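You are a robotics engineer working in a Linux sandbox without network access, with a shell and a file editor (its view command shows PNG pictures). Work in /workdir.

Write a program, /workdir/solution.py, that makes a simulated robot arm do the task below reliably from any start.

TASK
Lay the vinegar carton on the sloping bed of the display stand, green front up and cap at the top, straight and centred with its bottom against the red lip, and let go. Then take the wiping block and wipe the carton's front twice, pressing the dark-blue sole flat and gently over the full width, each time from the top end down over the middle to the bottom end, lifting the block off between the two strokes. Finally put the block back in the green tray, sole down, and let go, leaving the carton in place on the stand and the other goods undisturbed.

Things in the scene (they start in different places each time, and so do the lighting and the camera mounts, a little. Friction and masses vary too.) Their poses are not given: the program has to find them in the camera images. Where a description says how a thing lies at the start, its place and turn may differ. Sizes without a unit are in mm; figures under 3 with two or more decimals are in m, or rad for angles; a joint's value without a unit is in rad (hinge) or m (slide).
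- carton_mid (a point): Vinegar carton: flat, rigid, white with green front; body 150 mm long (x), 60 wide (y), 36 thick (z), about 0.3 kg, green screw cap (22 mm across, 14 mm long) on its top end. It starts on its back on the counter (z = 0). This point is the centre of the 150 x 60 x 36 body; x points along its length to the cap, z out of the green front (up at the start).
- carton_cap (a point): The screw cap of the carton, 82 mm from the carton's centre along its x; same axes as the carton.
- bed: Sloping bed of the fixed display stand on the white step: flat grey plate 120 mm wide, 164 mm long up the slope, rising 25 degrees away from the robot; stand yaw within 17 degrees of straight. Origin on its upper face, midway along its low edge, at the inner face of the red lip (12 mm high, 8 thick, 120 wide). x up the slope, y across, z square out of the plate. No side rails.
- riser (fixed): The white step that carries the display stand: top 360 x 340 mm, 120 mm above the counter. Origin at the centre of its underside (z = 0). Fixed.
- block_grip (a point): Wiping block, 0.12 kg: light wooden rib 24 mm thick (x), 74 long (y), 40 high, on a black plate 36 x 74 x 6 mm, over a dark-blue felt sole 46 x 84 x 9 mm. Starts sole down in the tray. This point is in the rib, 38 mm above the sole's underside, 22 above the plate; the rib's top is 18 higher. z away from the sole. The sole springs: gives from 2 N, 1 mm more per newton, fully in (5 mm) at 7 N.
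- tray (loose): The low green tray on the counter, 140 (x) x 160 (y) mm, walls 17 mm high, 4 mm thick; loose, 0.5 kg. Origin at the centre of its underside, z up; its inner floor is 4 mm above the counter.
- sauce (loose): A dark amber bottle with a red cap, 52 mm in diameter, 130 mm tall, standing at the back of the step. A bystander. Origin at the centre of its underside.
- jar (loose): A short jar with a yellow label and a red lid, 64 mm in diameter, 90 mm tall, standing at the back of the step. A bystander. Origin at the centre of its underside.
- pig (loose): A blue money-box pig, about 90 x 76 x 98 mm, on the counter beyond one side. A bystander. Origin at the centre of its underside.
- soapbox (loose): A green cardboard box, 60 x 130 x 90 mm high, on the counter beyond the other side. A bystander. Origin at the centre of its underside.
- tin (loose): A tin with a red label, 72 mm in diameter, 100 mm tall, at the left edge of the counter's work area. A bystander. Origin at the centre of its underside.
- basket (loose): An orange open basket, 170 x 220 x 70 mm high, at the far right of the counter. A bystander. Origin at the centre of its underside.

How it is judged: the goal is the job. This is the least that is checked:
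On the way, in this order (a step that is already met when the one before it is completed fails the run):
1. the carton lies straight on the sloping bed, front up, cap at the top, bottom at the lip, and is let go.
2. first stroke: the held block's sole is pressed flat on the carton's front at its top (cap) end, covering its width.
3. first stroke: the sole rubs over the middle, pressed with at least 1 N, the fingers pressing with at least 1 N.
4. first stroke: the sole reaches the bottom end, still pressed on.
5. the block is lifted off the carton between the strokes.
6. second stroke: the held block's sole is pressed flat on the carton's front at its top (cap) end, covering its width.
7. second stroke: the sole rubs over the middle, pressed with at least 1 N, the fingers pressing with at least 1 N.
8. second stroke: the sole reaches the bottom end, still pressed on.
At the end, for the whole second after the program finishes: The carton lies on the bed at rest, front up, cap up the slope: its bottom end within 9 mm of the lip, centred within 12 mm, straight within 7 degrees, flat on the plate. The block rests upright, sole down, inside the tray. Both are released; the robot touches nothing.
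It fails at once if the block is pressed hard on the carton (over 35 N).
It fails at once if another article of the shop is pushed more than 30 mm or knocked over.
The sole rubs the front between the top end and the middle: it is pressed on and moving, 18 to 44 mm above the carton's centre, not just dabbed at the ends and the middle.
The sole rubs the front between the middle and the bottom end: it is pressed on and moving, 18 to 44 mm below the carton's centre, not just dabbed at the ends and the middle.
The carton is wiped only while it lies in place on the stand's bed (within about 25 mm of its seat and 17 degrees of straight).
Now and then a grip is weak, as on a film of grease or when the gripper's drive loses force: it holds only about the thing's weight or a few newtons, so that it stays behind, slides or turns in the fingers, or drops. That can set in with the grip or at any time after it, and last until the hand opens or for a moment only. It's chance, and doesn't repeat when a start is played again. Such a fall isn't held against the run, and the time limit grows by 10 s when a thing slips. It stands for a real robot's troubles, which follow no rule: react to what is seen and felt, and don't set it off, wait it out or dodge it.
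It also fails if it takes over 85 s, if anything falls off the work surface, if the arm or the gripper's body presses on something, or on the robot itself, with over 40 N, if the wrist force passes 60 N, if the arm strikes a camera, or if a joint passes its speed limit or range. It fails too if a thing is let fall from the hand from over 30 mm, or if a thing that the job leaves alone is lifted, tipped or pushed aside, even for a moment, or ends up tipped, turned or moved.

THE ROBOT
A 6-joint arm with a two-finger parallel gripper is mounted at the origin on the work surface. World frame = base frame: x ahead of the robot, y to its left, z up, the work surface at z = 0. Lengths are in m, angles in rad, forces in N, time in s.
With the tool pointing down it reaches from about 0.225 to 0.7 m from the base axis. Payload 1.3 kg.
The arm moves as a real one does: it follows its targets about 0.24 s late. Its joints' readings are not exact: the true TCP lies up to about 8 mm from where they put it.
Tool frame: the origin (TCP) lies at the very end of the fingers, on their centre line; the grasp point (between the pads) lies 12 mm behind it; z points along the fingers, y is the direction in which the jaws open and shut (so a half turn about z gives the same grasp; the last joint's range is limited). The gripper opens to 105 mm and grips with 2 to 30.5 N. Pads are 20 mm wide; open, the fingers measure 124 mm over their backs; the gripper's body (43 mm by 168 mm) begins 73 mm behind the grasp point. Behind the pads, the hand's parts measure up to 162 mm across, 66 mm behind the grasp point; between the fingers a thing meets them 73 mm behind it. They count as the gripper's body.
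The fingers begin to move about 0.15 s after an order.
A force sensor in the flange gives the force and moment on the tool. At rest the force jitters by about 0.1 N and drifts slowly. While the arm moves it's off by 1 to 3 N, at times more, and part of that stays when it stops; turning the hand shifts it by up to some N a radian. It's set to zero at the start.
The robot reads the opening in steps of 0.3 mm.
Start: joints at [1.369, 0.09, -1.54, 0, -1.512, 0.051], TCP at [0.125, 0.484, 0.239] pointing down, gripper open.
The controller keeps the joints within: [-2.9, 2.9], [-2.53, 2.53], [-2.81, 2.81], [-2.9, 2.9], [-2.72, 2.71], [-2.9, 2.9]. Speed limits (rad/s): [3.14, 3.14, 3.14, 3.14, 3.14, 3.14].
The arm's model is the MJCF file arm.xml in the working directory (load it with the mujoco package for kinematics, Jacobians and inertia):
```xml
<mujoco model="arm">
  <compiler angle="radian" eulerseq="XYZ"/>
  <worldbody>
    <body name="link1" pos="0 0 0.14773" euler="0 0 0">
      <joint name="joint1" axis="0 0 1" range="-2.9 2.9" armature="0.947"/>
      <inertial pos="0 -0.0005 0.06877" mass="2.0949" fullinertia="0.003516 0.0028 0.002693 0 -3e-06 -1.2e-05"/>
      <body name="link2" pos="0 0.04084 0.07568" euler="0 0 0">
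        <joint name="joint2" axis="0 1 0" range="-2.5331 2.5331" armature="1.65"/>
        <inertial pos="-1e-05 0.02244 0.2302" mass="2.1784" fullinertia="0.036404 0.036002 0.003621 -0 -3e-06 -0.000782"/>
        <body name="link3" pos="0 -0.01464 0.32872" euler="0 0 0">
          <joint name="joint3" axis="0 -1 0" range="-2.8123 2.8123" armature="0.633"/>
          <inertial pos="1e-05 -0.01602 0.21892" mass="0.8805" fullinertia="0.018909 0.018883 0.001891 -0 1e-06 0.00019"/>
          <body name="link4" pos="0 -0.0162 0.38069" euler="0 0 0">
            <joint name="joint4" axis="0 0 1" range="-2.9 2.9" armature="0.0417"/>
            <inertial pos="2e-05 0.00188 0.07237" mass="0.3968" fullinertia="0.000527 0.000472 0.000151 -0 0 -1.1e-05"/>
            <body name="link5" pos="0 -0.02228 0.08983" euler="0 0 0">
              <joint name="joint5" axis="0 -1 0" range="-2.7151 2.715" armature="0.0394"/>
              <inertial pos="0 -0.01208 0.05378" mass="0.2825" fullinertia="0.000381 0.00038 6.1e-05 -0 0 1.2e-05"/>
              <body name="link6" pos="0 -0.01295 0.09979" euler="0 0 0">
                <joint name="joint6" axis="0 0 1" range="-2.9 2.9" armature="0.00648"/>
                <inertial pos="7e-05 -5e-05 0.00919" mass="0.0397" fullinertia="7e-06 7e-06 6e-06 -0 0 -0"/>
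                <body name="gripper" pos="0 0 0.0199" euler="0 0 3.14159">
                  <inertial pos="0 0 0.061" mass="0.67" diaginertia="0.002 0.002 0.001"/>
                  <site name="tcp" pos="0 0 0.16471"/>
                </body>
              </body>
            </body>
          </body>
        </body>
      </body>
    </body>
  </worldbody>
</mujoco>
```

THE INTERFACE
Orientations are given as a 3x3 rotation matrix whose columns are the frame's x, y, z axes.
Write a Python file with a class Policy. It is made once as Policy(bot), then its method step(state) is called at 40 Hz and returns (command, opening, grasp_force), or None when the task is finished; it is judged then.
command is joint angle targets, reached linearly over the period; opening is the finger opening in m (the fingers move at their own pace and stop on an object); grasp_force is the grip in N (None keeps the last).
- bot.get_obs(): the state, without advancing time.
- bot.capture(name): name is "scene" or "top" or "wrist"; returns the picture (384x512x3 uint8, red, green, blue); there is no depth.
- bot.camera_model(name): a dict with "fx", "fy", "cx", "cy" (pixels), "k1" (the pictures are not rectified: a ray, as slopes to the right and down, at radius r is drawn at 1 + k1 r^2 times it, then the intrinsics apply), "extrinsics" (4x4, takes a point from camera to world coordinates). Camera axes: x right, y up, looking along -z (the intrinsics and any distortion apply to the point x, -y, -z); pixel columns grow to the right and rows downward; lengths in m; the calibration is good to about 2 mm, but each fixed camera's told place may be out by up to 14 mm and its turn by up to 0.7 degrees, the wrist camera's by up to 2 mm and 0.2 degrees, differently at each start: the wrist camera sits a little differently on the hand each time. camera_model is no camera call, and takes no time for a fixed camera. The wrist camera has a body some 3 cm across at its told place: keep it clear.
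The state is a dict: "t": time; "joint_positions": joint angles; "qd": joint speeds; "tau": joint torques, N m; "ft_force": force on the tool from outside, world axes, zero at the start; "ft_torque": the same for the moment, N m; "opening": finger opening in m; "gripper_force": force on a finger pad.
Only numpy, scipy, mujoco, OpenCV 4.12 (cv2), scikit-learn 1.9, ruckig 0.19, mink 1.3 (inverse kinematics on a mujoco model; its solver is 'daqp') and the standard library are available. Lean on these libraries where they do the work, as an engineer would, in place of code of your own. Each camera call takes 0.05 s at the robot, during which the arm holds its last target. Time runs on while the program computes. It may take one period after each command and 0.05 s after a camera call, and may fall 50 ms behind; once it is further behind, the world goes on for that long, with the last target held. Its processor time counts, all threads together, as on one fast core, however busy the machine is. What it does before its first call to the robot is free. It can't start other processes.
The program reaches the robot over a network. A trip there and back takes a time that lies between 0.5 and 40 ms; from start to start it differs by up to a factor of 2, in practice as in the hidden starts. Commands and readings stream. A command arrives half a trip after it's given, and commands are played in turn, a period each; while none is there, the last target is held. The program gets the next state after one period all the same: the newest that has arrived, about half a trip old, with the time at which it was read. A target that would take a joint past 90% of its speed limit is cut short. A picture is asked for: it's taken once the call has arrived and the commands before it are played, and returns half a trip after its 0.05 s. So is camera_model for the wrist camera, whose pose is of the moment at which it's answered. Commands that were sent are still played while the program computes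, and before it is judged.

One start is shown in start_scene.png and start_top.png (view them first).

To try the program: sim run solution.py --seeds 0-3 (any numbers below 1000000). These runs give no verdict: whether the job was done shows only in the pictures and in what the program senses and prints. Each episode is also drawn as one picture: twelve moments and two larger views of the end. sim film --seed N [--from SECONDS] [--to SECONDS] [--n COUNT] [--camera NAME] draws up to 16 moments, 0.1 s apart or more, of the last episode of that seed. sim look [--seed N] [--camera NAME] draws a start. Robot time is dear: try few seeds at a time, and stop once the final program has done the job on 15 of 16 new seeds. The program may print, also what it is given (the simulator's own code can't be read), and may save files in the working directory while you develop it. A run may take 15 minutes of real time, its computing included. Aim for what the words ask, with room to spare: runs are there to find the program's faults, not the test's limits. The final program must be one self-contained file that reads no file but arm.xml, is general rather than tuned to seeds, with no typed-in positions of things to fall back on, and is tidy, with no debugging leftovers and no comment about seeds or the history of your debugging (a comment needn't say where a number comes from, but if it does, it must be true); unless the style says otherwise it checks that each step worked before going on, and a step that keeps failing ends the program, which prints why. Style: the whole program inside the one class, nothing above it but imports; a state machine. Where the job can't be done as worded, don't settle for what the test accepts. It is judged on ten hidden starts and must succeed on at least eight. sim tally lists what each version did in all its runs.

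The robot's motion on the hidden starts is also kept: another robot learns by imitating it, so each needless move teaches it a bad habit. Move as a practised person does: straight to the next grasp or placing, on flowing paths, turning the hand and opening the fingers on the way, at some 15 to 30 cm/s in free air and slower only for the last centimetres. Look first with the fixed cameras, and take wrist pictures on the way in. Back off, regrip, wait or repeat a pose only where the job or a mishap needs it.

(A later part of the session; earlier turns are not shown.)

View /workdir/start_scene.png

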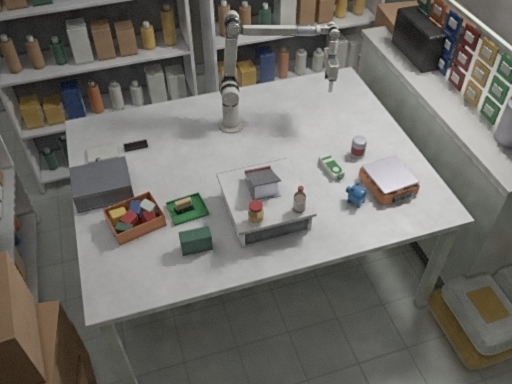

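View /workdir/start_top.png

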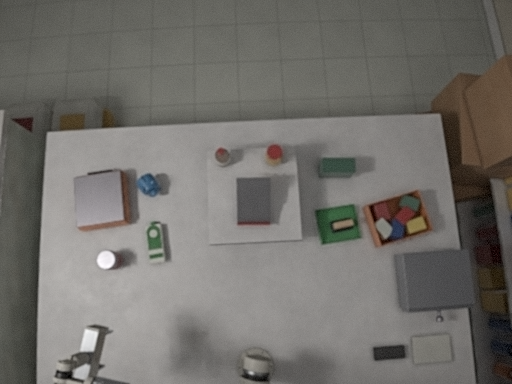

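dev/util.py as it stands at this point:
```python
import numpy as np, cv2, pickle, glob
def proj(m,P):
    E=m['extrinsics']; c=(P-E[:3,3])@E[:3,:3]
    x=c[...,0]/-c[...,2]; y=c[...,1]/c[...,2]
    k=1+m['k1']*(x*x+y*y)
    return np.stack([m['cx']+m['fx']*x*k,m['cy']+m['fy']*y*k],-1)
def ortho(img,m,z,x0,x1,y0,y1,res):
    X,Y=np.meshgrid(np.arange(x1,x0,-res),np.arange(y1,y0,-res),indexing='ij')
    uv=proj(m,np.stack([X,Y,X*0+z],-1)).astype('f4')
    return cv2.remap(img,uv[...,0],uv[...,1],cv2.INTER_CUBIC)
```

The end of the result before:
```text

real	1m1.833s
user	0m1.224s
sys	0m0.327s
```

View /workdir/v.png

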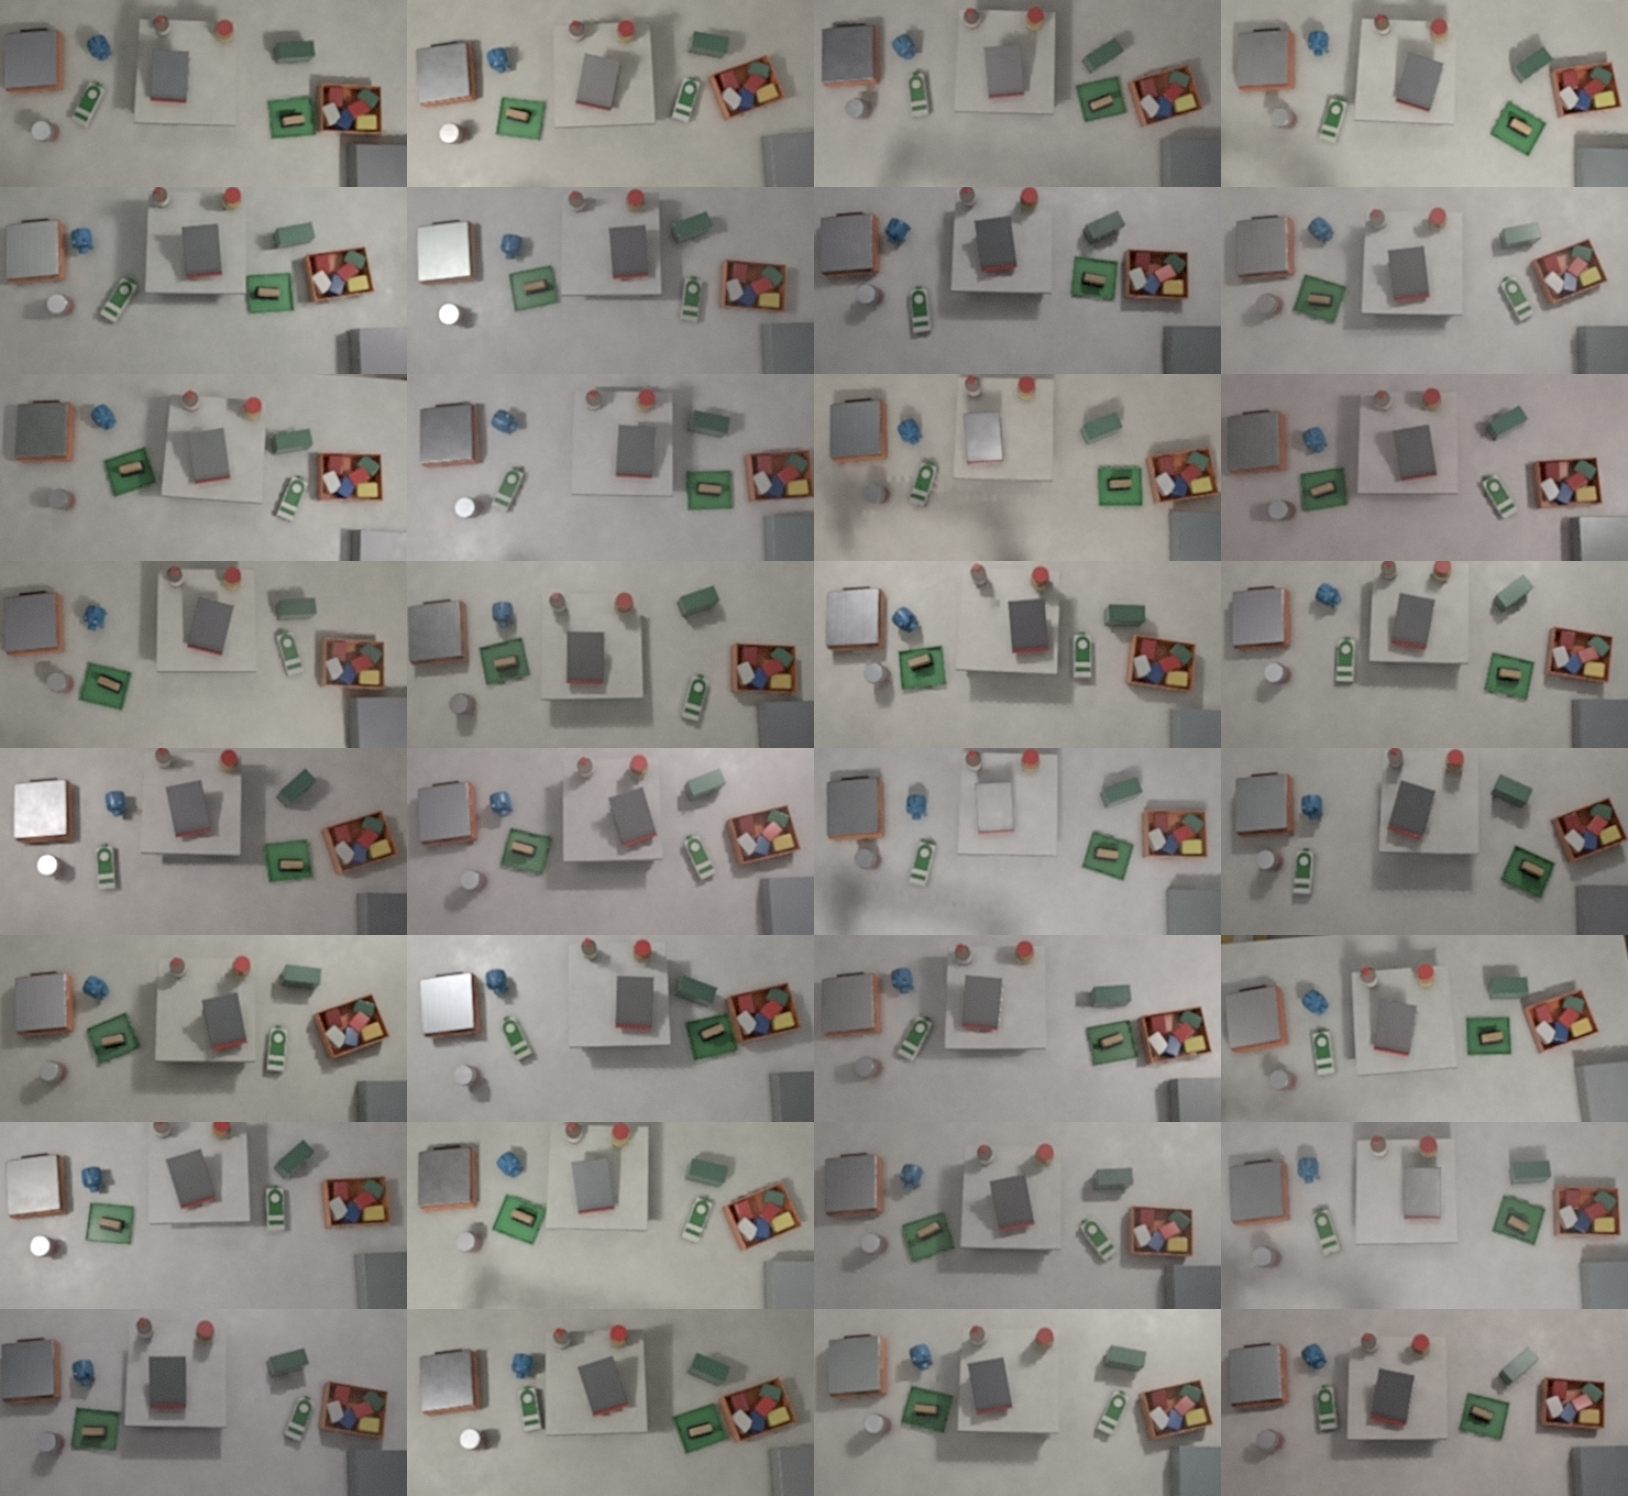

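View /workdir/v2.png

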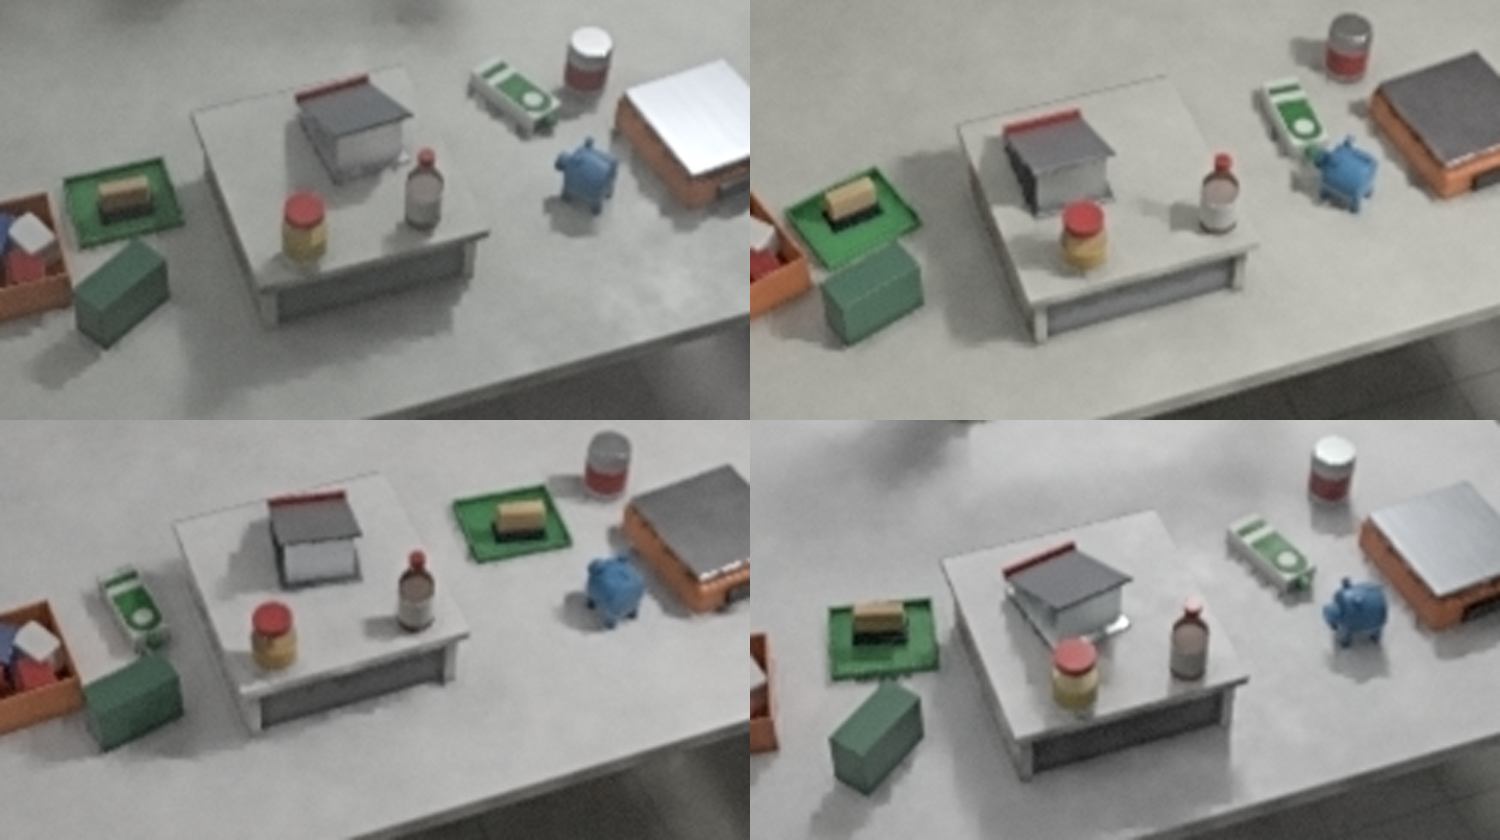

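```bash
cd /workdir; cat > dev/v3.py <<'E'
from util import *
d=pickle.load(open(sorted(glob.glob('data/p_*'))[0],'rb'))
rows=[]
for s in (8,13,18,26,25,35):
    im=cv2.imread(f'looks/top_{s}.png')[...,::-1].astype('f4')
    o=ortho(im,d['top'][1],0.03,0.25,0.85,-0.6,0.6,0.003)
    o=o/np.median(o.reshape(-1,3),0)
    R,G,B=o.transpose(2,0,1); S=o.mean(2)+0.15
    g=(G-np.maximum(R,B))/S; r=(R-np.maximum(G,B))/S; w=(np.minimum(R,G)-B)/S
    rows.append(np.hstack([o*150]+[np.dstack([c*500]*3) for c in (g,r,(R-B)/S)]))
cv2.imwrite('v.png',np.clip(np.vstack(rows),0,255)[...,::-1])
E
python dev/v3.py
```

View /workdir/v.png

```text
[ WARN:0@0.180] global loadsave.cpp:1063 imwrite_ Unsupported depth image for selected encoder is fallbacked to CV_8U.
```

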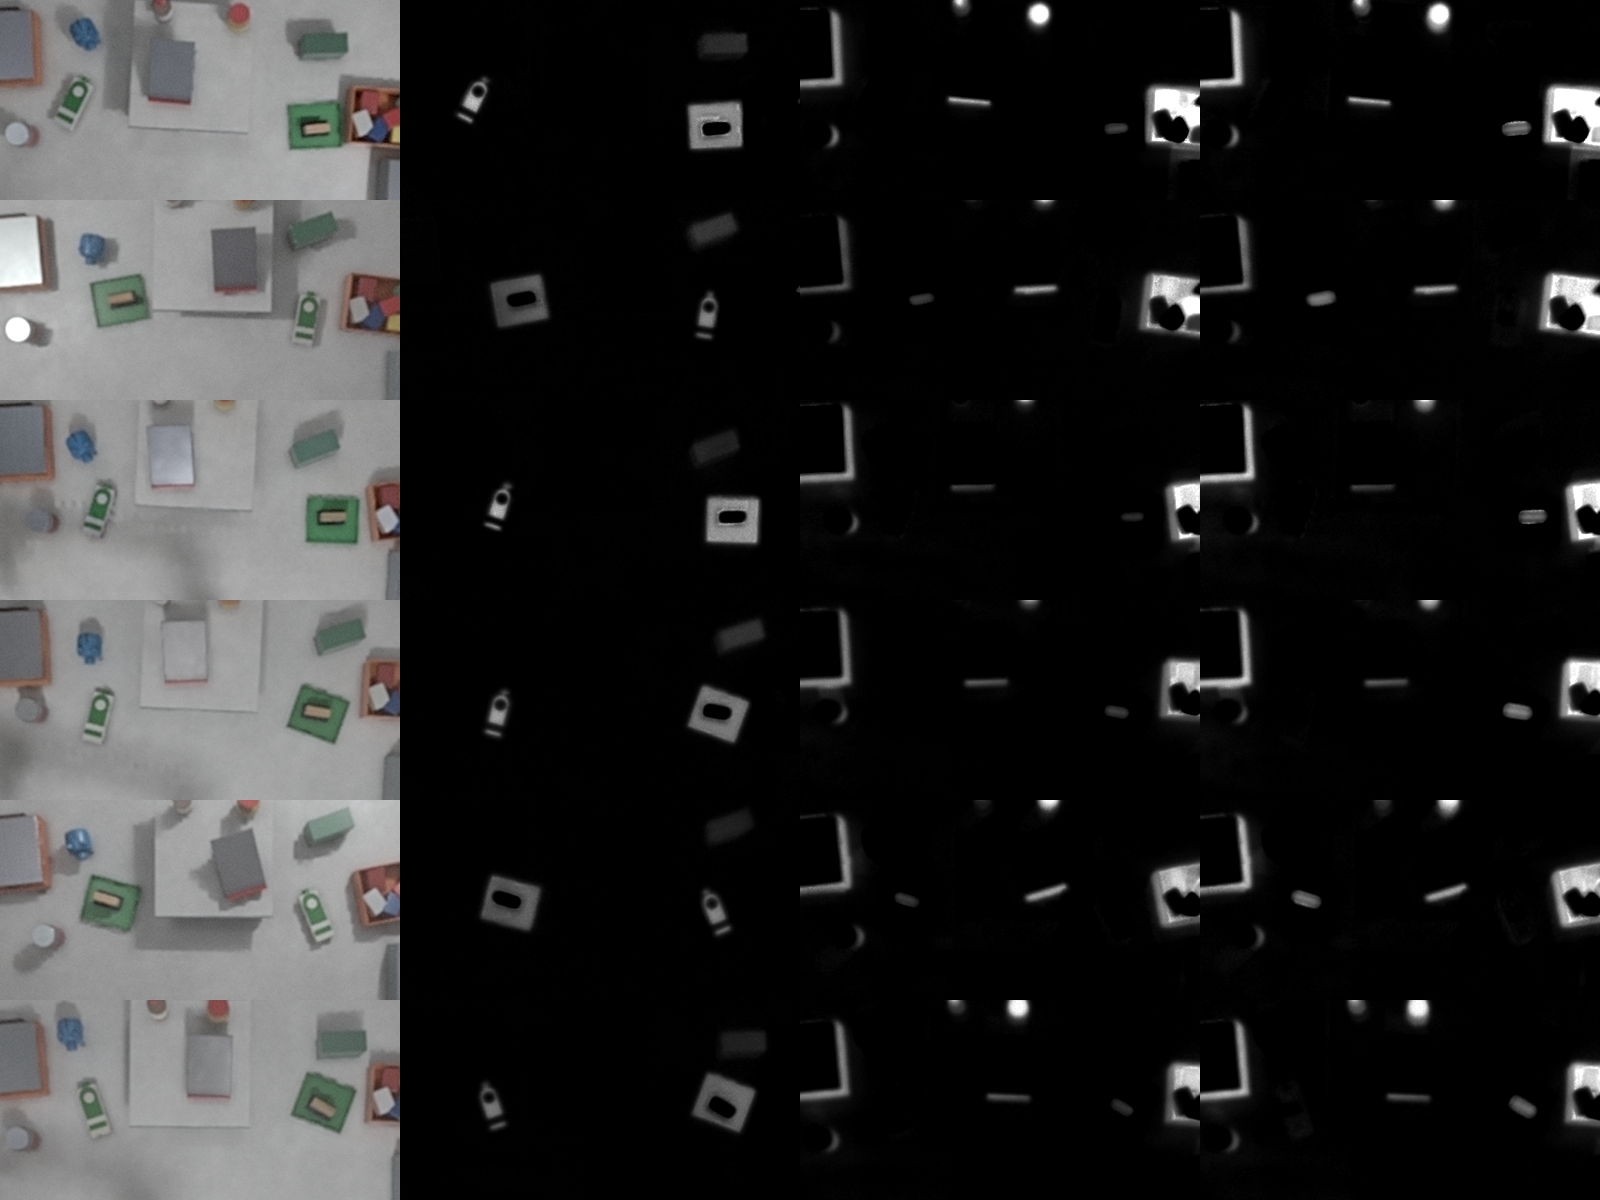

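```bash
cd /workdir; cat > dev/probe2.py <<'E'
import numpy as np, pickle, time, cv2, mujoco, mink
from scipy.spatial.transform import Rotation as Rot
def proj(m,P):
    E=m['extrinsics']; c=(P-E[:3,3])@E[:3,:3]
    x=c[...,0]/-c[...,2]; y=c[...,1]/c[...,2]
    k=1+m['k1']*(x*x+y*y)
    return np.stack([m['cx']+m['fx']*x*k,m['cy']+m['fy']*y*k],-1)
def blobs(img,m,z,ch,th):
    X,Y=np.meshgrid(np.arange(.3,.8,.003),np.arange(-.45,.45,.003),indexing='ij')
    uv=proj(m,np.stack([X,Y,X*0+z],-1)).astype('f4')
    o=cv2.remap(img,uv[...,0],uv[...,1],1).astype('f4');o/=np.median(o.reshape(-1,3),0)
    R,G,B=o.transpose(2,0,1);S=o.mean(2)+.15
    c=((G-np.maximum(R,B)) if ch=='g' else (R-np.maximum(G,B)))/S
    k=(c>th).astype('u1')
    if ch=='g':k=cv2.morphologyEx(k,cv2.MORPH_CLOSE,np.ones((8,8)))
    n,l=cv2.connectedComponents(k)
    return [cv2.minAreaRect(np.c_[X[l==i],Y[l==i]].astype('f4')) for i in range(1,n)]
class Policy:
    def __init__(s, bot):
        s.bot=bot; s.m=mujoco.MjModel.from_xml_path('arm.xml'); s.c=mink.Configuration(s.m)
        s.task=mink.FrameTask('tcp','site',1,1); s.log=[]; s.pics=[]
        s.top=(bot.capture('top'),bot.camera_model('top'))
        s.st=bot.get_obs(); s.c.update(s.st['joint_positions']); s.g=s.run()
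    def ik(s,p):
        R=Rot.from_euler('ZY',[p[3],-p[4]]).as_matrix()@np.diag([1,-1,-1])@Rot.from_euler('z',p[5]).as_matrix()
        s.task.set_target(mink.SE3.from_rotation_and_translation(mink.SO3.from_matrix(R),p[:3]))
        for _ in range(2): s.c.integrate_inplace(mink.solve_ik(s.c,[s.task],1,'daqp',1e-6),1)
        return s.c.q.copy()
    def pic(s,tag):
        t0=s.st['t']; im=s.bot.capture('wrist'); o=s.bot.get_obs(); s.pics.append((tag,im,t0,o,len(s.log)))
    def move(s,p,T,tag,mid=()):
        p=np.array(p,float);n=int(T*40)
        for i in range(n):
            u=(i+1)/n;yield s.ik(s.p+(p-s.p)*u**3*(10-15*u+6*u*u))
            if i in mid: s.pic(tag+'_m')
        s.p=p
        for i in range(22): yield s.ik(p)
        s.pic(tag)
    def run(s):
        f=lambda b,a,c:min(b,key=lambda r:abs(max(r[1])-a)+abs(min(r[1])-c))
        g=blobs(*s.top,.03,'g',.17);c=f(g,.145,.045);t=f(g,.16,.14);l=f(blobs(*s.top,.16,'r',.08),.12,.012)
        print(c,t,l); c,t,l=c[0],t[0],l[0]
        s.p=np.array([.125,.4841,.2382,1.318,0,0])
        yield from s.move([.4,c[1],.3,0,0,0],2.5,'c0')
        yield from s.move([*c,.15,0,0,0],1.2,'c1',(20,30))
        yield from s.move([*c,.3,0,0,0],1,'c2')
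        yield from s.move([l[0]+.02,l[1],.3,0,.436,0],1.8,'b',(30,40,50))
        yield from s.move([*t,.28,0,0,np.sign(t[1])*1.57],2,'t0',(60,))
        yield from s.move([*t,.14,0,0,np.sign(t[1])*1.57],1.2,'t1',(25,))
        pickle.dump(dict(top=s.top,log=s.log,pics=s.pics,wm=s.bot.camera_model('wrist'),o=s.bot.get_obs()),open('data/h_%d.pkl'%(c[0]*1e4),'wb'))
    def step(s,st):
        s.st=st;q=next(s.g,None)
        if q is None:return None
        s.log.append((st,q));return q,.085,None
E
sim run dev/probe2.py --seeds 0-1; ls data pics
```

```text
seed 0: ran (15.4 s)
  peaks (forces smoothed over 0.04 s; joint_speed as a share of its limit): {'wrist_N': 0.77, 'joint_speed': 0.67}
  printed:
    ((0.49860429763793945, -0.31037014722824097), (0.15081624686717987, 0.1302276849746704), 88.09085083007812) ((0.49860429763793945, -0.31037014722824097), (0.15081624686717987, 0.1302276849746704), 88.09085083007812) ((0.507269024848938, 0.017927594482898712), (0.02131609059870243, 0.1206737607717514), 3.366450548171997)
seed 1: ran (15.43 s)
  peaks (forces smoothed over 0.04 s; joint_speed as a share of its limit): {'wrist_N': 0.76, 'joint_speed': 0.56}
  printed:
    ((0.5311764478683472, 0.3487941026687622), (0.08367475867271423, 0.04656682536005974), 14.036277770996094) ((0.5088600516319275, -0.26801997423171997), (0.15214206278324127, 0.13174913823604584), 79.69512939453125) ((0.5623776912689209, -0.04471298307180405), (0.022149424999952316, 0.11772239208221436), 11.768321990966797)
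seed 0 drawn, picture: /workdir/pics/film_10_0.png
seed 1 drawn, picture: /workdir/pics/film_10_1.png
2 run
data:
h_4986.pkl
h_5311.pkl
p_1799217166404600687.pkl
p_1799217166413846535.pkl
p_1799217166417490724.pkl
p_1799217166441670461.pkl
p_1799217168807634440.pkl
p_1799217168807664105.pkl
p_1799217168823459365.pkl
p_1799217168842237957.pkl

pics:
film_10_0.png
film_10_1.png
look_1.png
look_2.png
look_3.png
look_4.png
look_5.png
look_6.png
```

```bash
cd /workdir; cat > dev/v4.py <<'E'
from util import *
d=pickle.load(open('data/h_5311.pkl','rb'))
P=d['pics'];print([(p[0],round(p[2],3),round(p[3]['t'],3)) for p in P])
ims=[p[1] for p in P]+[P[0][1]*0]*3
cv2.imwrite('v.png',np.vstack([np.hstack(ims[i:i+3]) for i in range(0,15,3)])[...,::-1])
t=np.array([l[0]['t'] for l in d['log']]);q=np.array([l[0]['joint_positions'] for l in d['log']]);c=np.array([l[1] for l in d['log']])
print(np.round(np.diff(t)[135:170],4))
from scipy.optimize import least_squares
n=120
for j in range(6):
  def sim(p):
    tt=np.arange(t[0],t[n],.001);u=np.interp(tt-p[0],t[:n],c[:n,j]);from scipy.signal import lfilter
    a=np.exp(-.001/p[1]);y=lfilter([1-a],[1,-a],u-u[0])+u[0];return np.interp(t[:n],tt,y)-q[:n,j]
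  r=least_squares(sim,[.1,.1]);print(j,r.x,np.abs(r.fun).max(),c[n,j]-q[n,j])
F=np.array([l[0]['ft_force'] for l in d['log']]);print(F[::15].round(2))
E
python dev/v4.py; sim film --seed 1 --from 5 --to 6 --n 2
```

View /workdir/v.png

View /workdir/pics/film_10_1.png

```text
[('c0', 3.117, 3.192), ('c1_m', 3.717, 3.8), ('c1_m', 4.05, 4.133), ('c1', 5.108, 5.192), ('c2', 6.742, 6.817), ('b_m', 7.592, 7.667), ('b_m', 7.917, 7.992), ('b_m', 8.242, 8.325), ('b', 9.4, 9.483), ('t0_m', 11.008, 11.092), ('t0', 12.117, 12.192), ('t1_m', 12.842, 12.917), ('t1', 14.017, 14.1)]
[0.025  0.025  0.025  0.025  0.025  0.025  0.025  0.025  0.1083 0.025
 0.025  0.025  0.025  0.025  0.025  0.025  0.025  0.025  0.1083 0.025
 0.025  0.025  0.025  0.025  0.025  0.025  0.025  0.025  0.025  0.025
 0.025  0.025  0.025  0.025  0.025 ]
0 [0.14768832 0.12844212] 0.0012789658763816547 -0.00037758345452398867
1 [0.23740721 0.09826952] 0.0031084989870406032 0.0002056698581827665
2 [0.18690977 0.11791522] 0.0034852927127744238 0.00030304162019745284
3 [0.1 0.1] 0.00013337485430671444 -0.00011894595236723953
4 [0.14477073 0.13547723] 0.0010026402459983874 -3.8277887380644415e-05
5 [0.13632663 0.14111645] 0.000811500649118016 0.00018287892118695748
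[[ 0.    0.06 -0.  ]
 [-0.45 -0.04 -0.1 ]
 [-0.93  1.07 -0.58]
 [-2.04 -0.1  -0.6 ]
 [-2.88  0.08 -0.7 ]
 [-2.31  1.   -0.36]
 [-3.97  0.6   0.36]
 [-4.92  0.44 -0.1 ]
 [-5.44  0.48  0.1 ]
 [-5.57  0.76  0.24]
 [-6.13  0.54 -0.6 ]
 [-4.58  0.01  0.62]
 [-4.66  0.48  0.54]
 [-4.85  0.6   0.7 ]
 [-3.98  0.45 -1.57]
 [-4.34  1.21 -0.73]
 [-4.9   0.46 -0.04]
 [-4.48  0.47 -0.53]
 [-4.43  1.37 -0.22]
 [-5.1   0.98 -0.71]
 [-5.2   1.16 -0.25]
 [-4.89  0.8  -1.74]
 [-5.73  0.61 -1.77]
 [-5.68  0.85 -1.04]
 [-5.53  0.58 -1.01]
 [-5.15  0.18 -0.36]
 [-3.48 -0.5  -1.11]
 [-0.94  0.63  0.76]
 [ 1.16  1.2   0.83]
 [ 1.28  1.02 -0.01]
 [ 0.94  0.92  0.16]
 [ 0.93  1.16  1.22]
 [ 0.27  0.19  0.43]
 [ 0.53  1.49 -0.2 ]
 [ 1.15  1.14 -0.01]]
picture: /workdir/pics/part_0_1.png
```

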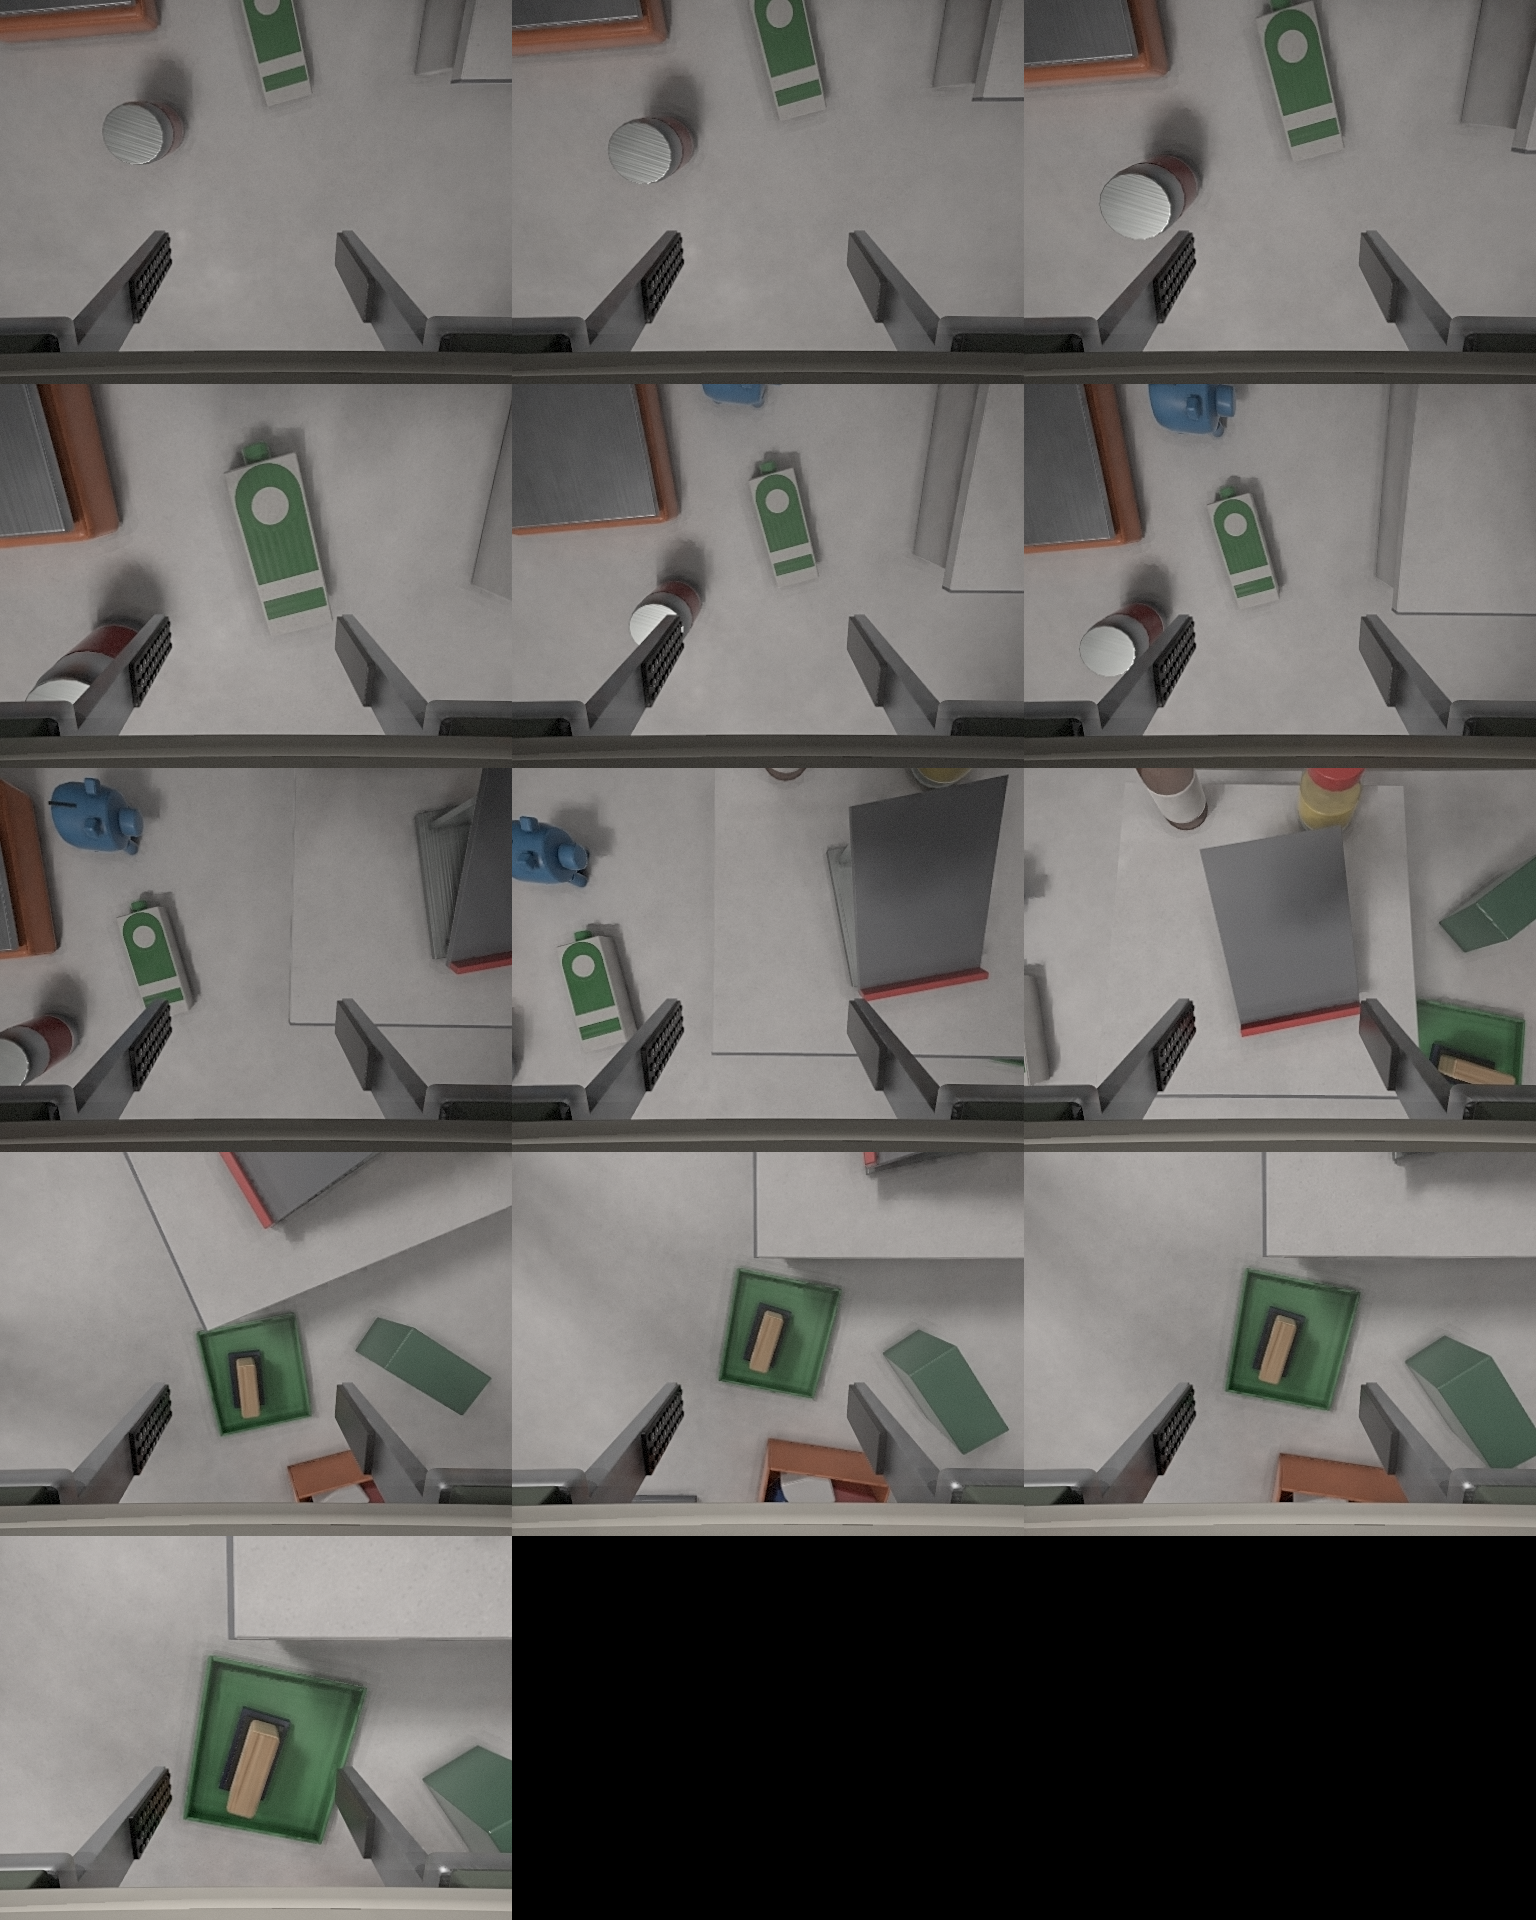

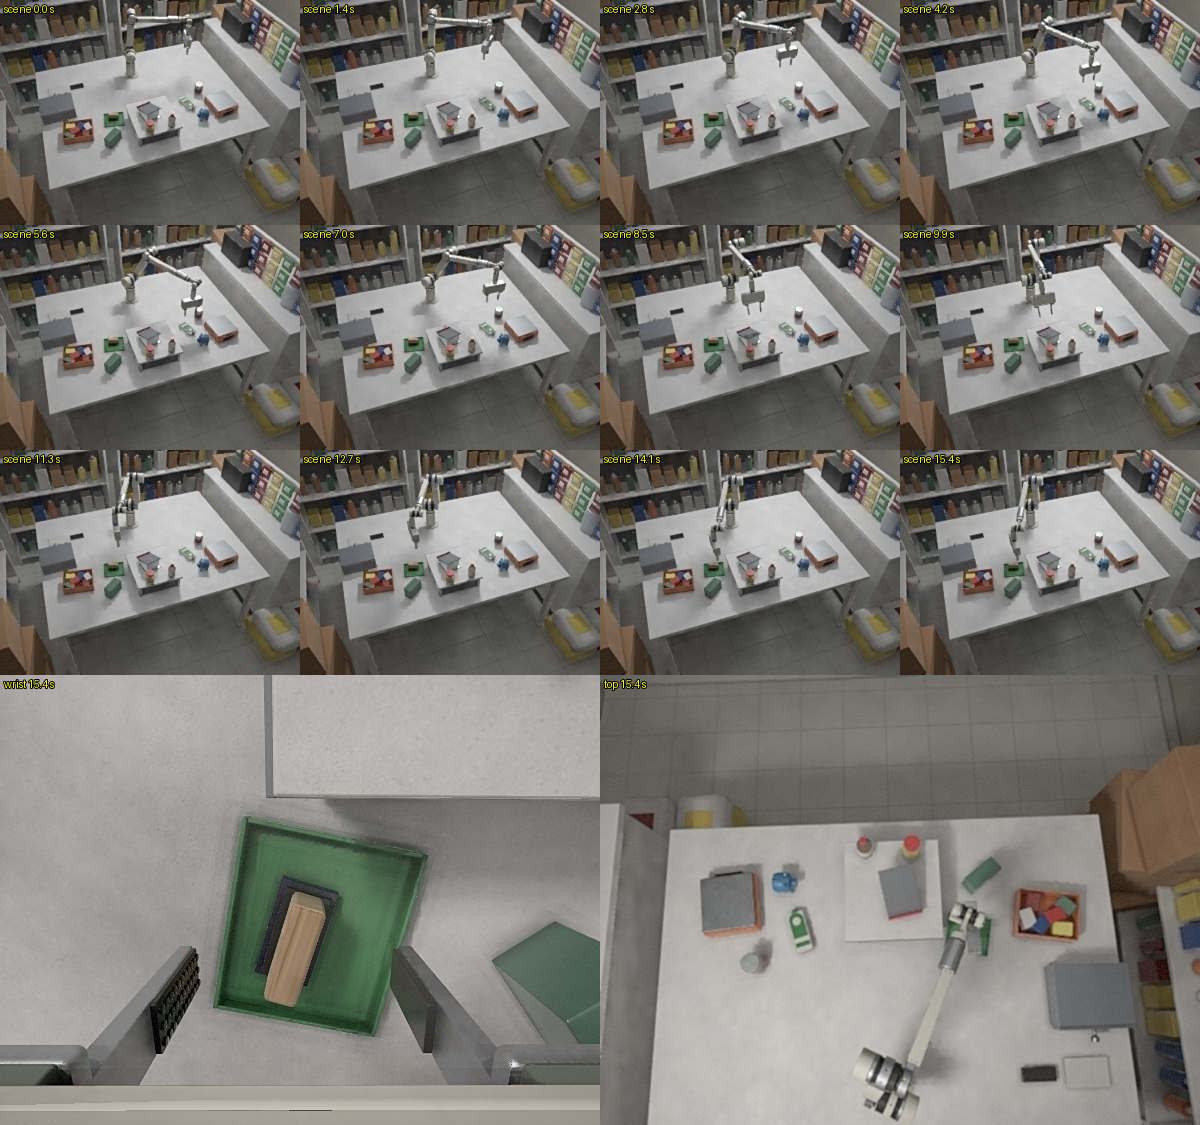

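```bash
cd /workdir; cat >> dev/util.py <<'E'
import mujoco
from scipy.spatial.transform import Rotation as Rot
np.set_printoptions(precision=4,suppress=True,linewidth=160)
_m=mujoco.MjModel.from_xml_path('/workdir/arm.xml');_d=mujoco.MjData(_m)
def fk(q):
    _d.qpos[:]=q;mujoco.mj_kinematics(_m,_d);T=np.eye(4);T[:3,:3]=_d.site_xmat[0].reshape(3,3);T[:3,3]=_d.site_xpos[0];return T
def plane(img,m,T,hx,hy,res):
    X,Y=np.meshgrid(np.arange(hx,-hx,-res),np.arange(hy,-hy,-res),indexing='ij')
    uv=proj(m,np.stack([X,Y,X*0],-1)@T[:3,:3].T+T[:3,3]).astype('f4')
    return cv2.remap(img,uv[...,0],uv[...,1],cv2.INTER_CUBIC)
def pose(p,yaw=0,pitch=0):
    T=np.eye(4);T[:3,:3]=Rot.from_euler('ZY',[yaw,-pitch]).as_matrix();T[:3,3]=p;return T
E
cat > dev/v5.py <<'E'
from util import *
from scipy.optimize import least_squares
d=pickle.load(open('data/h_5311.pkl','rb'))
M=np.linalg.inv(fk(d['o']['joint_positions']))@d['wm']['extrinsics']
cam=lambda p:dict(d['wm'],extrinsics=fk(p[3]['joint_positions'])@M)
P=d['pics']
# carton corners in c1
def fit(p,pts,uv,x0,pitch=0):
    f=lambda x:(proj(cam(p),pts@pose(x[:3],x[3],pitch)[:3,:3].T+x[:3])-uv).ravel()
    r=least_squares(f,x0);print(r.x,r.fun);return r.x
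x=fit(P[3],np.array([[.075,.03,0],[.075,-.03,0],[-.075,.03,0],[-.075,-.03,0]]),np.array([[225,470],[298,453],[270,635],[332,621]])-[0,384],[.5,.3,.036,0])
b=fit(P[8],np.array([[.164,.06,0],[.164,-.06,0],[-.008,.06,.012],[-.008,-.06,.012]]),np.array([[1200,850],[1341,827],[1243,1035],[1359,1014]])-[1024,768],[.5,0,.15,0],np.radians(25))
T=pose(b[:3],b[3],np.radians(25))@pose([.07,0,0])
cv2.imwrite('v.png',np.hstack([plane(P[3][1],cam(P[3]),pose(x[:3],x[3]),.1,.05,.0002),plane(P[8][1],cam(P[8]),T,.1,.075,.0002)])[...,::-1])
E
python dev/v5.py
```

View /workdir/v.png

```text
[0.5506 0.3274 0.0363 0.2481] [ 0.5179  1.4099  0.1204 -1.2592 -0.9536  0.1259  0.1999 -0.2678]
[ 0.5826 -0.0615  0.1516  0.1773] [ 1.5509  0.0666 -1.4025  0.3335 -2.6946  0.2704  2.5273 -0.761 ]
```

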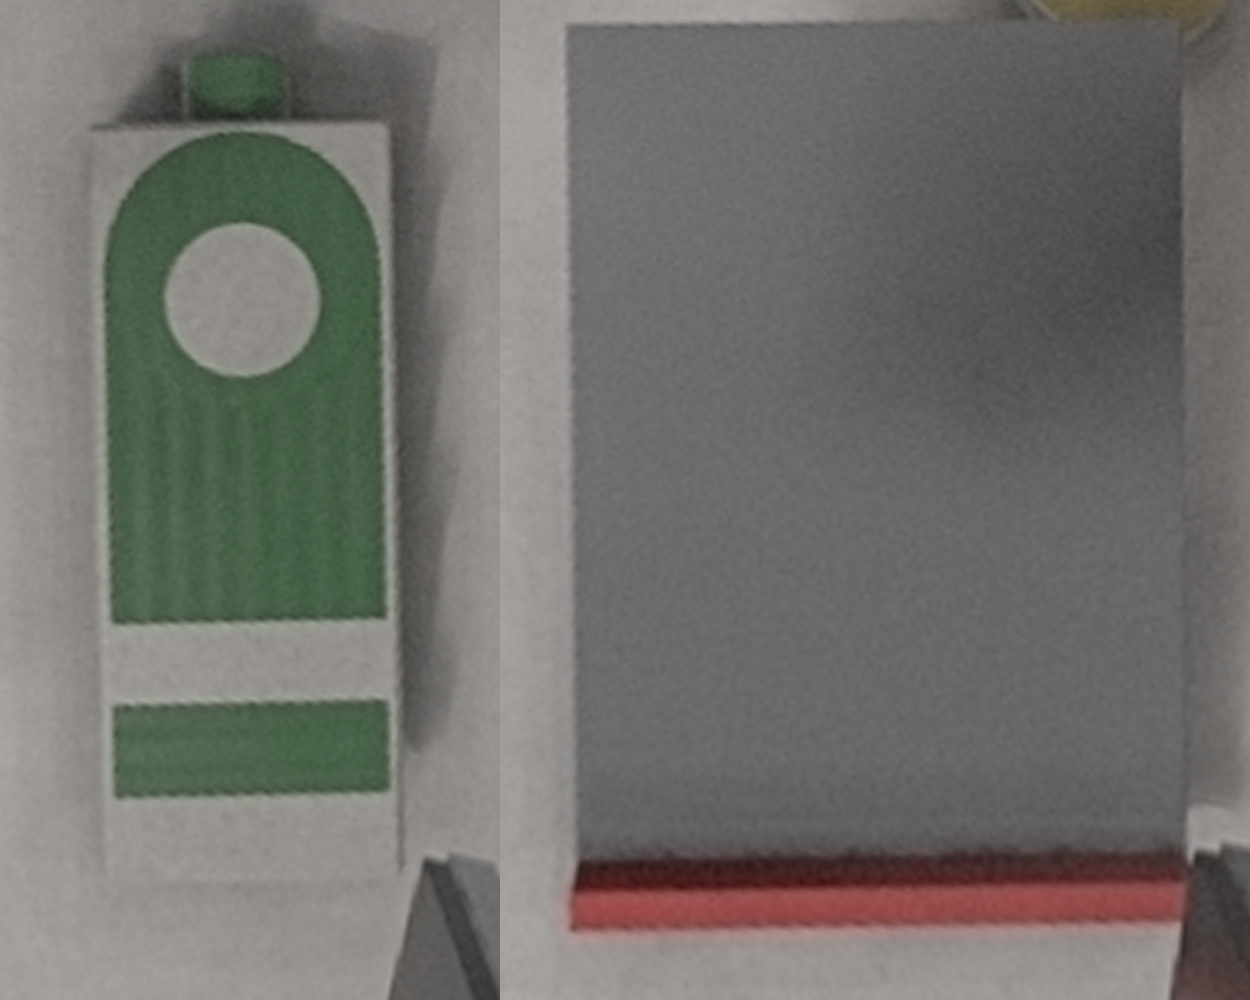

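```bash
cd /workdir; python -c "import matplotlib; print(matplotlib.__version__)"; cat > dev/v6.py <<'E'
from util import *
d=pickle.load(open('data/h_5311.pkl','rb'))
t=np.array([l[0]['t'] for l in d['log']]);q=np.array([l[0]['joint_positions'] for l in d['log']]);c=np.array([l[1] for l in d['log']]);qd=np.array([l[0]['qd'] for l in d['log']])
A=np.array([fk(x)[:3,3] for x in q]);C=np.array([fk(x)[:3,3] for x in c])
F=np.array([l[0]['ft_force'] for l in d['log']])
for i in list(range(120,255,3)): print(round(t[i],3),(C[i]*1e3).round(1),(A[i]*1e3).round(1),((c[i]-q[i])[[1,2,4]]),qd[i,[1,2,4]],F[i].round(1))
print([round(l[0]['opening'],4) for l in d['log'][:30]])
E
python dev/v6.py
```

```text
3.067 [400.  348.8 300. ] [399.8 348.9 300. ] [ 0.0002  0.0003 -0.    ] [0.0012 0.0012 0.0004] [-5.4  0.5  0.1]
3.217 [400.1 348.8 299.9] [399.9 348.9 300. ] [0.0003 0.0001 0.0002] [ 0.      0.0021 -0.0003] [-5.1  0.8  0.1]
3.292 [401.3 348.8 298.6] [399.9 348.8 300. ] [ 0.0027 -0.      0.0027] [0.0014 0.0006 0.0008] [-4.8  1.  -0.3]
3.367 [404.7 348.8 294.7] [400.  348.8 300. ] [ 0.0098 -0.0002  0.01  ] [0.0033 0.0015 0.0002] [-5.3  0.7  0.2]
3.442 [410.9 348.8 287.6] [400.2 348.7 299.6] [ 0.0225 -0.0001  0.0232] [ 0.0188  0.0018 -0.0004] [-5.3  0.6  0.4]
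3.517 [420.  348.8 277.2] [401.4 348.6 298.3] [0.0403 0.0012 0.0399] [0.0544 0.0035 0.0697] [-5.6  0.8  0.2]
3.592 [431.7 348.8 263.7] [404.6 348.8 295.1] [0.0616 0.0047 0.0567] [0.1141 0.003  0.1233] [-5.   0.5 -0.3]
3.667 [445.5 348.8 248. ] [409.9 349.  289.3] [0.0845 0.0113 0.0723] [0.1878 0.0108 0.1813] [-5.6  0.6  0.3]
3.825 [460.5 348.8 230.9] [428.5 349.2 268. ] [0.0803 0.0175 0.0626] [0.334  0.045  0.2584] [-4.3  0.1 -0.4]
3.9 [475.8 348.8 213.3] [437.2 348.8 256.7] [0.0996 0.0295 0.0725] [0.271  0.0441 0.211 ] [-5.6  0.4 -0.1]
3.975 [490.5 348.8 196.5] [445.9 349.  247.3] [0.1209 0.0422 0.08  ] [0.3103 0.0948 0.2458] [-6.1  0.5 -0.6]
4.05 [503.6 348.8 181.5] [456.6 349.3 236.1] [0.1336 0.0526 0.0805] [0.4051 0.1361 0.2808] [-5.   1.1  0.9]
4.208 [514.6 348.8 169. ] [481.6 349.  206.8] [0.0973 0.0457 0.0533] [0.3853 0.1334 0.2124] [-3.9 -0.1 -0.5]
4.283 [522.7 348.8 159.7] [490.4 348.7 196. ] [0.0971 0.0501 0.0496] [0.3349 0.1525 0.1928] [-4.9  0.7 -0.1]
4.358 [527.9 348.8 153.7] [499.4 348.8 186.3] [0.0882 0.0476 0.0422] [0.3545 0.1785 0.1883] [-4.   0.3  1.1]
4.433 [530.5 348.8 150.8] [508.2 348.8 176.3] [0.07   0.0391 0.0322] [0.3462 0.1767 0.1632] [-4.6  0.   0.6]
4.508 [531.2 348.8 150. ] [515.8 348.6 167.1] [0.0479 0.028  0.0219] [0.2953 0.1542 0.1326] [-4.6  0.6  0.2]
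4.583 [531.2 348.8 150. ] [521.7 348.4 159.9] [0.0288 0.0178 0.0135] [0.2122 0.1172 0.0921] [-4.4 -0.   0.8]
4.658 [531.2 348.8 150. ] [525.7 348.4 155.3] [0.0161 0.0105 0.0079] [0.1277 0.0778 0.059 ] [-4.3 -0.1 -0.2]
4.733 [531.2 348.8 150. ] [528.1 348.5 152.9] [0.0088 0.0059 0.0045] [0.0696 0.0476 0.0322] [-4.5  0.3  0.3]
4.808 [531.2 348.8 150. ] [529.5 348.7 151.7] [0.005  0.0031 0.0025] [0.0342 0.0282 0.0178] [-4.7  0.5  0.5]
4.883 [531.2 348.8 150. ] [530.3 348.8 151.2] [0.003  0.0016 0.0014] [0.0176 0.0143 0.0108] [-4.7  0.1  0.4]
4.958 [531.2 348.8 150. ] [530.7 348.9 150.9] [0.002  0.0008 0.0007] [0.0108 0.0072 0.0046] [-5.1 -0.1  0.4]
5.033 [531.2 348.8 150. ] [530.9 348.9 150.6] [0.0013 0.0004 0.0004] [0.0061 0.0027 0.0013] [-4.8  0.   0.5]
5.108 [531.2 348.8 150. ] [531.  348.9 150.4] [0.0009 0.0003 0.0002] [0.0045 0.0017 0.0031] [-4.6 -0.   0.7]
5.267 [531.2 348.8 151.3] [531.1 348.9 150.2] [-0.0003  0.002  -0.0025] [0.0022 0.0012 0.0005] [-4.8  0.6  0.7]
5.342 [531.2 348.8 156.1] [531.2 348.8 150.1] [-0.0026  0.0091 -0.012 ] [ 0.0008  0.003  -0.0016] [-4.7  0.4  0.6]
5.417 [531.2 348.8 165.5] [531.3 348.9 150.4] [-0.0067  0.0234 -0.0308] [0.001  0.0157 0.0002] [-4.6  0.2  0.3]
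5.492 [531.2 348.8 179.7] [531.3 348.9 151.5] [-0.0117  0.0443 -0.0561] [ 0.0004  0.0574 -0.09  ] [-4.5  0.2 -0.2]
5.567 [531.2 348.8 197.6] [531.  348.7 154.6] [-0.0161  0.07   -0.0833] [ 0.0004  0.1237 -0.1696] [-3.6  0.7 -0. ]
5.642 [531.2 348.8 218. ] [530.8 348.5 160.5] [-0.0183  0.0978 -0.1097] [-0.0134  0.2059 -0.2669] [-4.   0.5 -1.6]
5.717 [531.2 348.8 239. ] [530.9 348.5 171.2] [-0.0149  0.124  -0.1311] [-0.0506  0.3138 -0.3582] [-5.2  0.3 -1.9]
5.792 [531.2 348.8 258.7] [531.3 348.8 186.4] [-0.0073  0.144  -0.1442] [-0.0433  0.4146 -0.4443] [-4.6  0.6 -1.3]
5.867 [531.2 348.8 275.5] [531.7 349.2 204.2] [ 0.0013  0.1537 -0.1464] [-0.0208  0.4983 -0.5044] [-4.1  0.4 -0.6]
5.942 [531.2 348.8 288.2] [532.2 349.5 223.1] [ 0.0081  0.1497 -0.1368] [ 0.0002  0.5476 -0.528 ] [-4.8  0.2 -0.9]
6.017 [531.2 348.8 296. ] [532.4 349.7 242.9] [ 0.0129  0.1311 -0.1162] [ 0.0006  0.5619 -0.5087] [-4.3  1.2 -0.7]
6.092 [531.2 348.8 299.4] [532.5 349.7 262.1] [ 0.0151  0.1007 -0.0883] [ 0.0071  0.5265 -0.4479] [-4.4  0.9 -0.1]
6.167 [531.2 348.8 300. ] [532.5 349.7 277.8] [ 0.0136  0.0664 -0.0593] [ 0.0381  0.4258 -0.3553] [-4.4 -0.3  0.2]
6.242 [531.2 348.8 300. ] [532.3 349.6 288.3] [ 0.0104  0.0393 -0.0367] [ 0.0431  0.296  -0.25  ] [-4.6  0.8  0.6]
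6.317 [531.2 348.8 300. ] [532.  349.4 294.5] [ 0.0073  0.0219 -0.0214] [ 0.0398  0.1722 -0.1589] [-4.9  0.4 -0.6]
6.392 [531.2 348.8 300. ] [531.6 349.1 297.2] [ 0.0046  0.0124 -0.0121] [ 0.0325  0.0905 -0.0936] [-4.9  0.5 -0. ]
6.467 [531.2 348.8 300. ] [531.4 348.9 298.2] [ 0.0026  0.0074 -0.0067] [ 0.0213  0.0496 -0.0541] [-4.4  0.5 -0.7]
6.542 [531.2 348.8 300. ] [531.2 348.8 298.7] [ 0.0013  0.0046 -0.0037] [ 0.0118  0.0284 -0.0303] [-4.4  0.5 -0.5]
6.617 [531.2 348.8 300. ] [531.1 348.7 299.1] [ 0.0006  0.0028 -0.002 ] [ 0.0056  0.0175 -0.0192] [-4.2  0.4 -0.5]
6.692 [531.2 348.8 300. ] [531.1 348.7 299.4] [ 0.0003  0.0018 -0.0011] [ 0.0026  0.0122 -0.0089] [-4.2  0.6  0. ]
[0.1051, 0.1051, 0.1051, 0.1051, 0.1051, 0.1051, 0.1051, 0.1051, 0.1035, 0.1, 0.0959, 0.0916, 0.0889, 0.0873, 0.0864, 0.0859, 0.0854, 0.0854, 0.0851, 0.0851, 0.0851, 0.0851, 0.0851, 0.0851, 0.0851, 0.0851, 0.0851, 0.0851, 0.0851, 0.0851]
Traceback (most recent call last):
  File "<string>", line 1, in <module>
    import matplotlib; print(matplotlib.__version__)
    ^^^^^^^^^^^^^^^^^
ModuleNotFoundError: No module named 'matplotlib'
```

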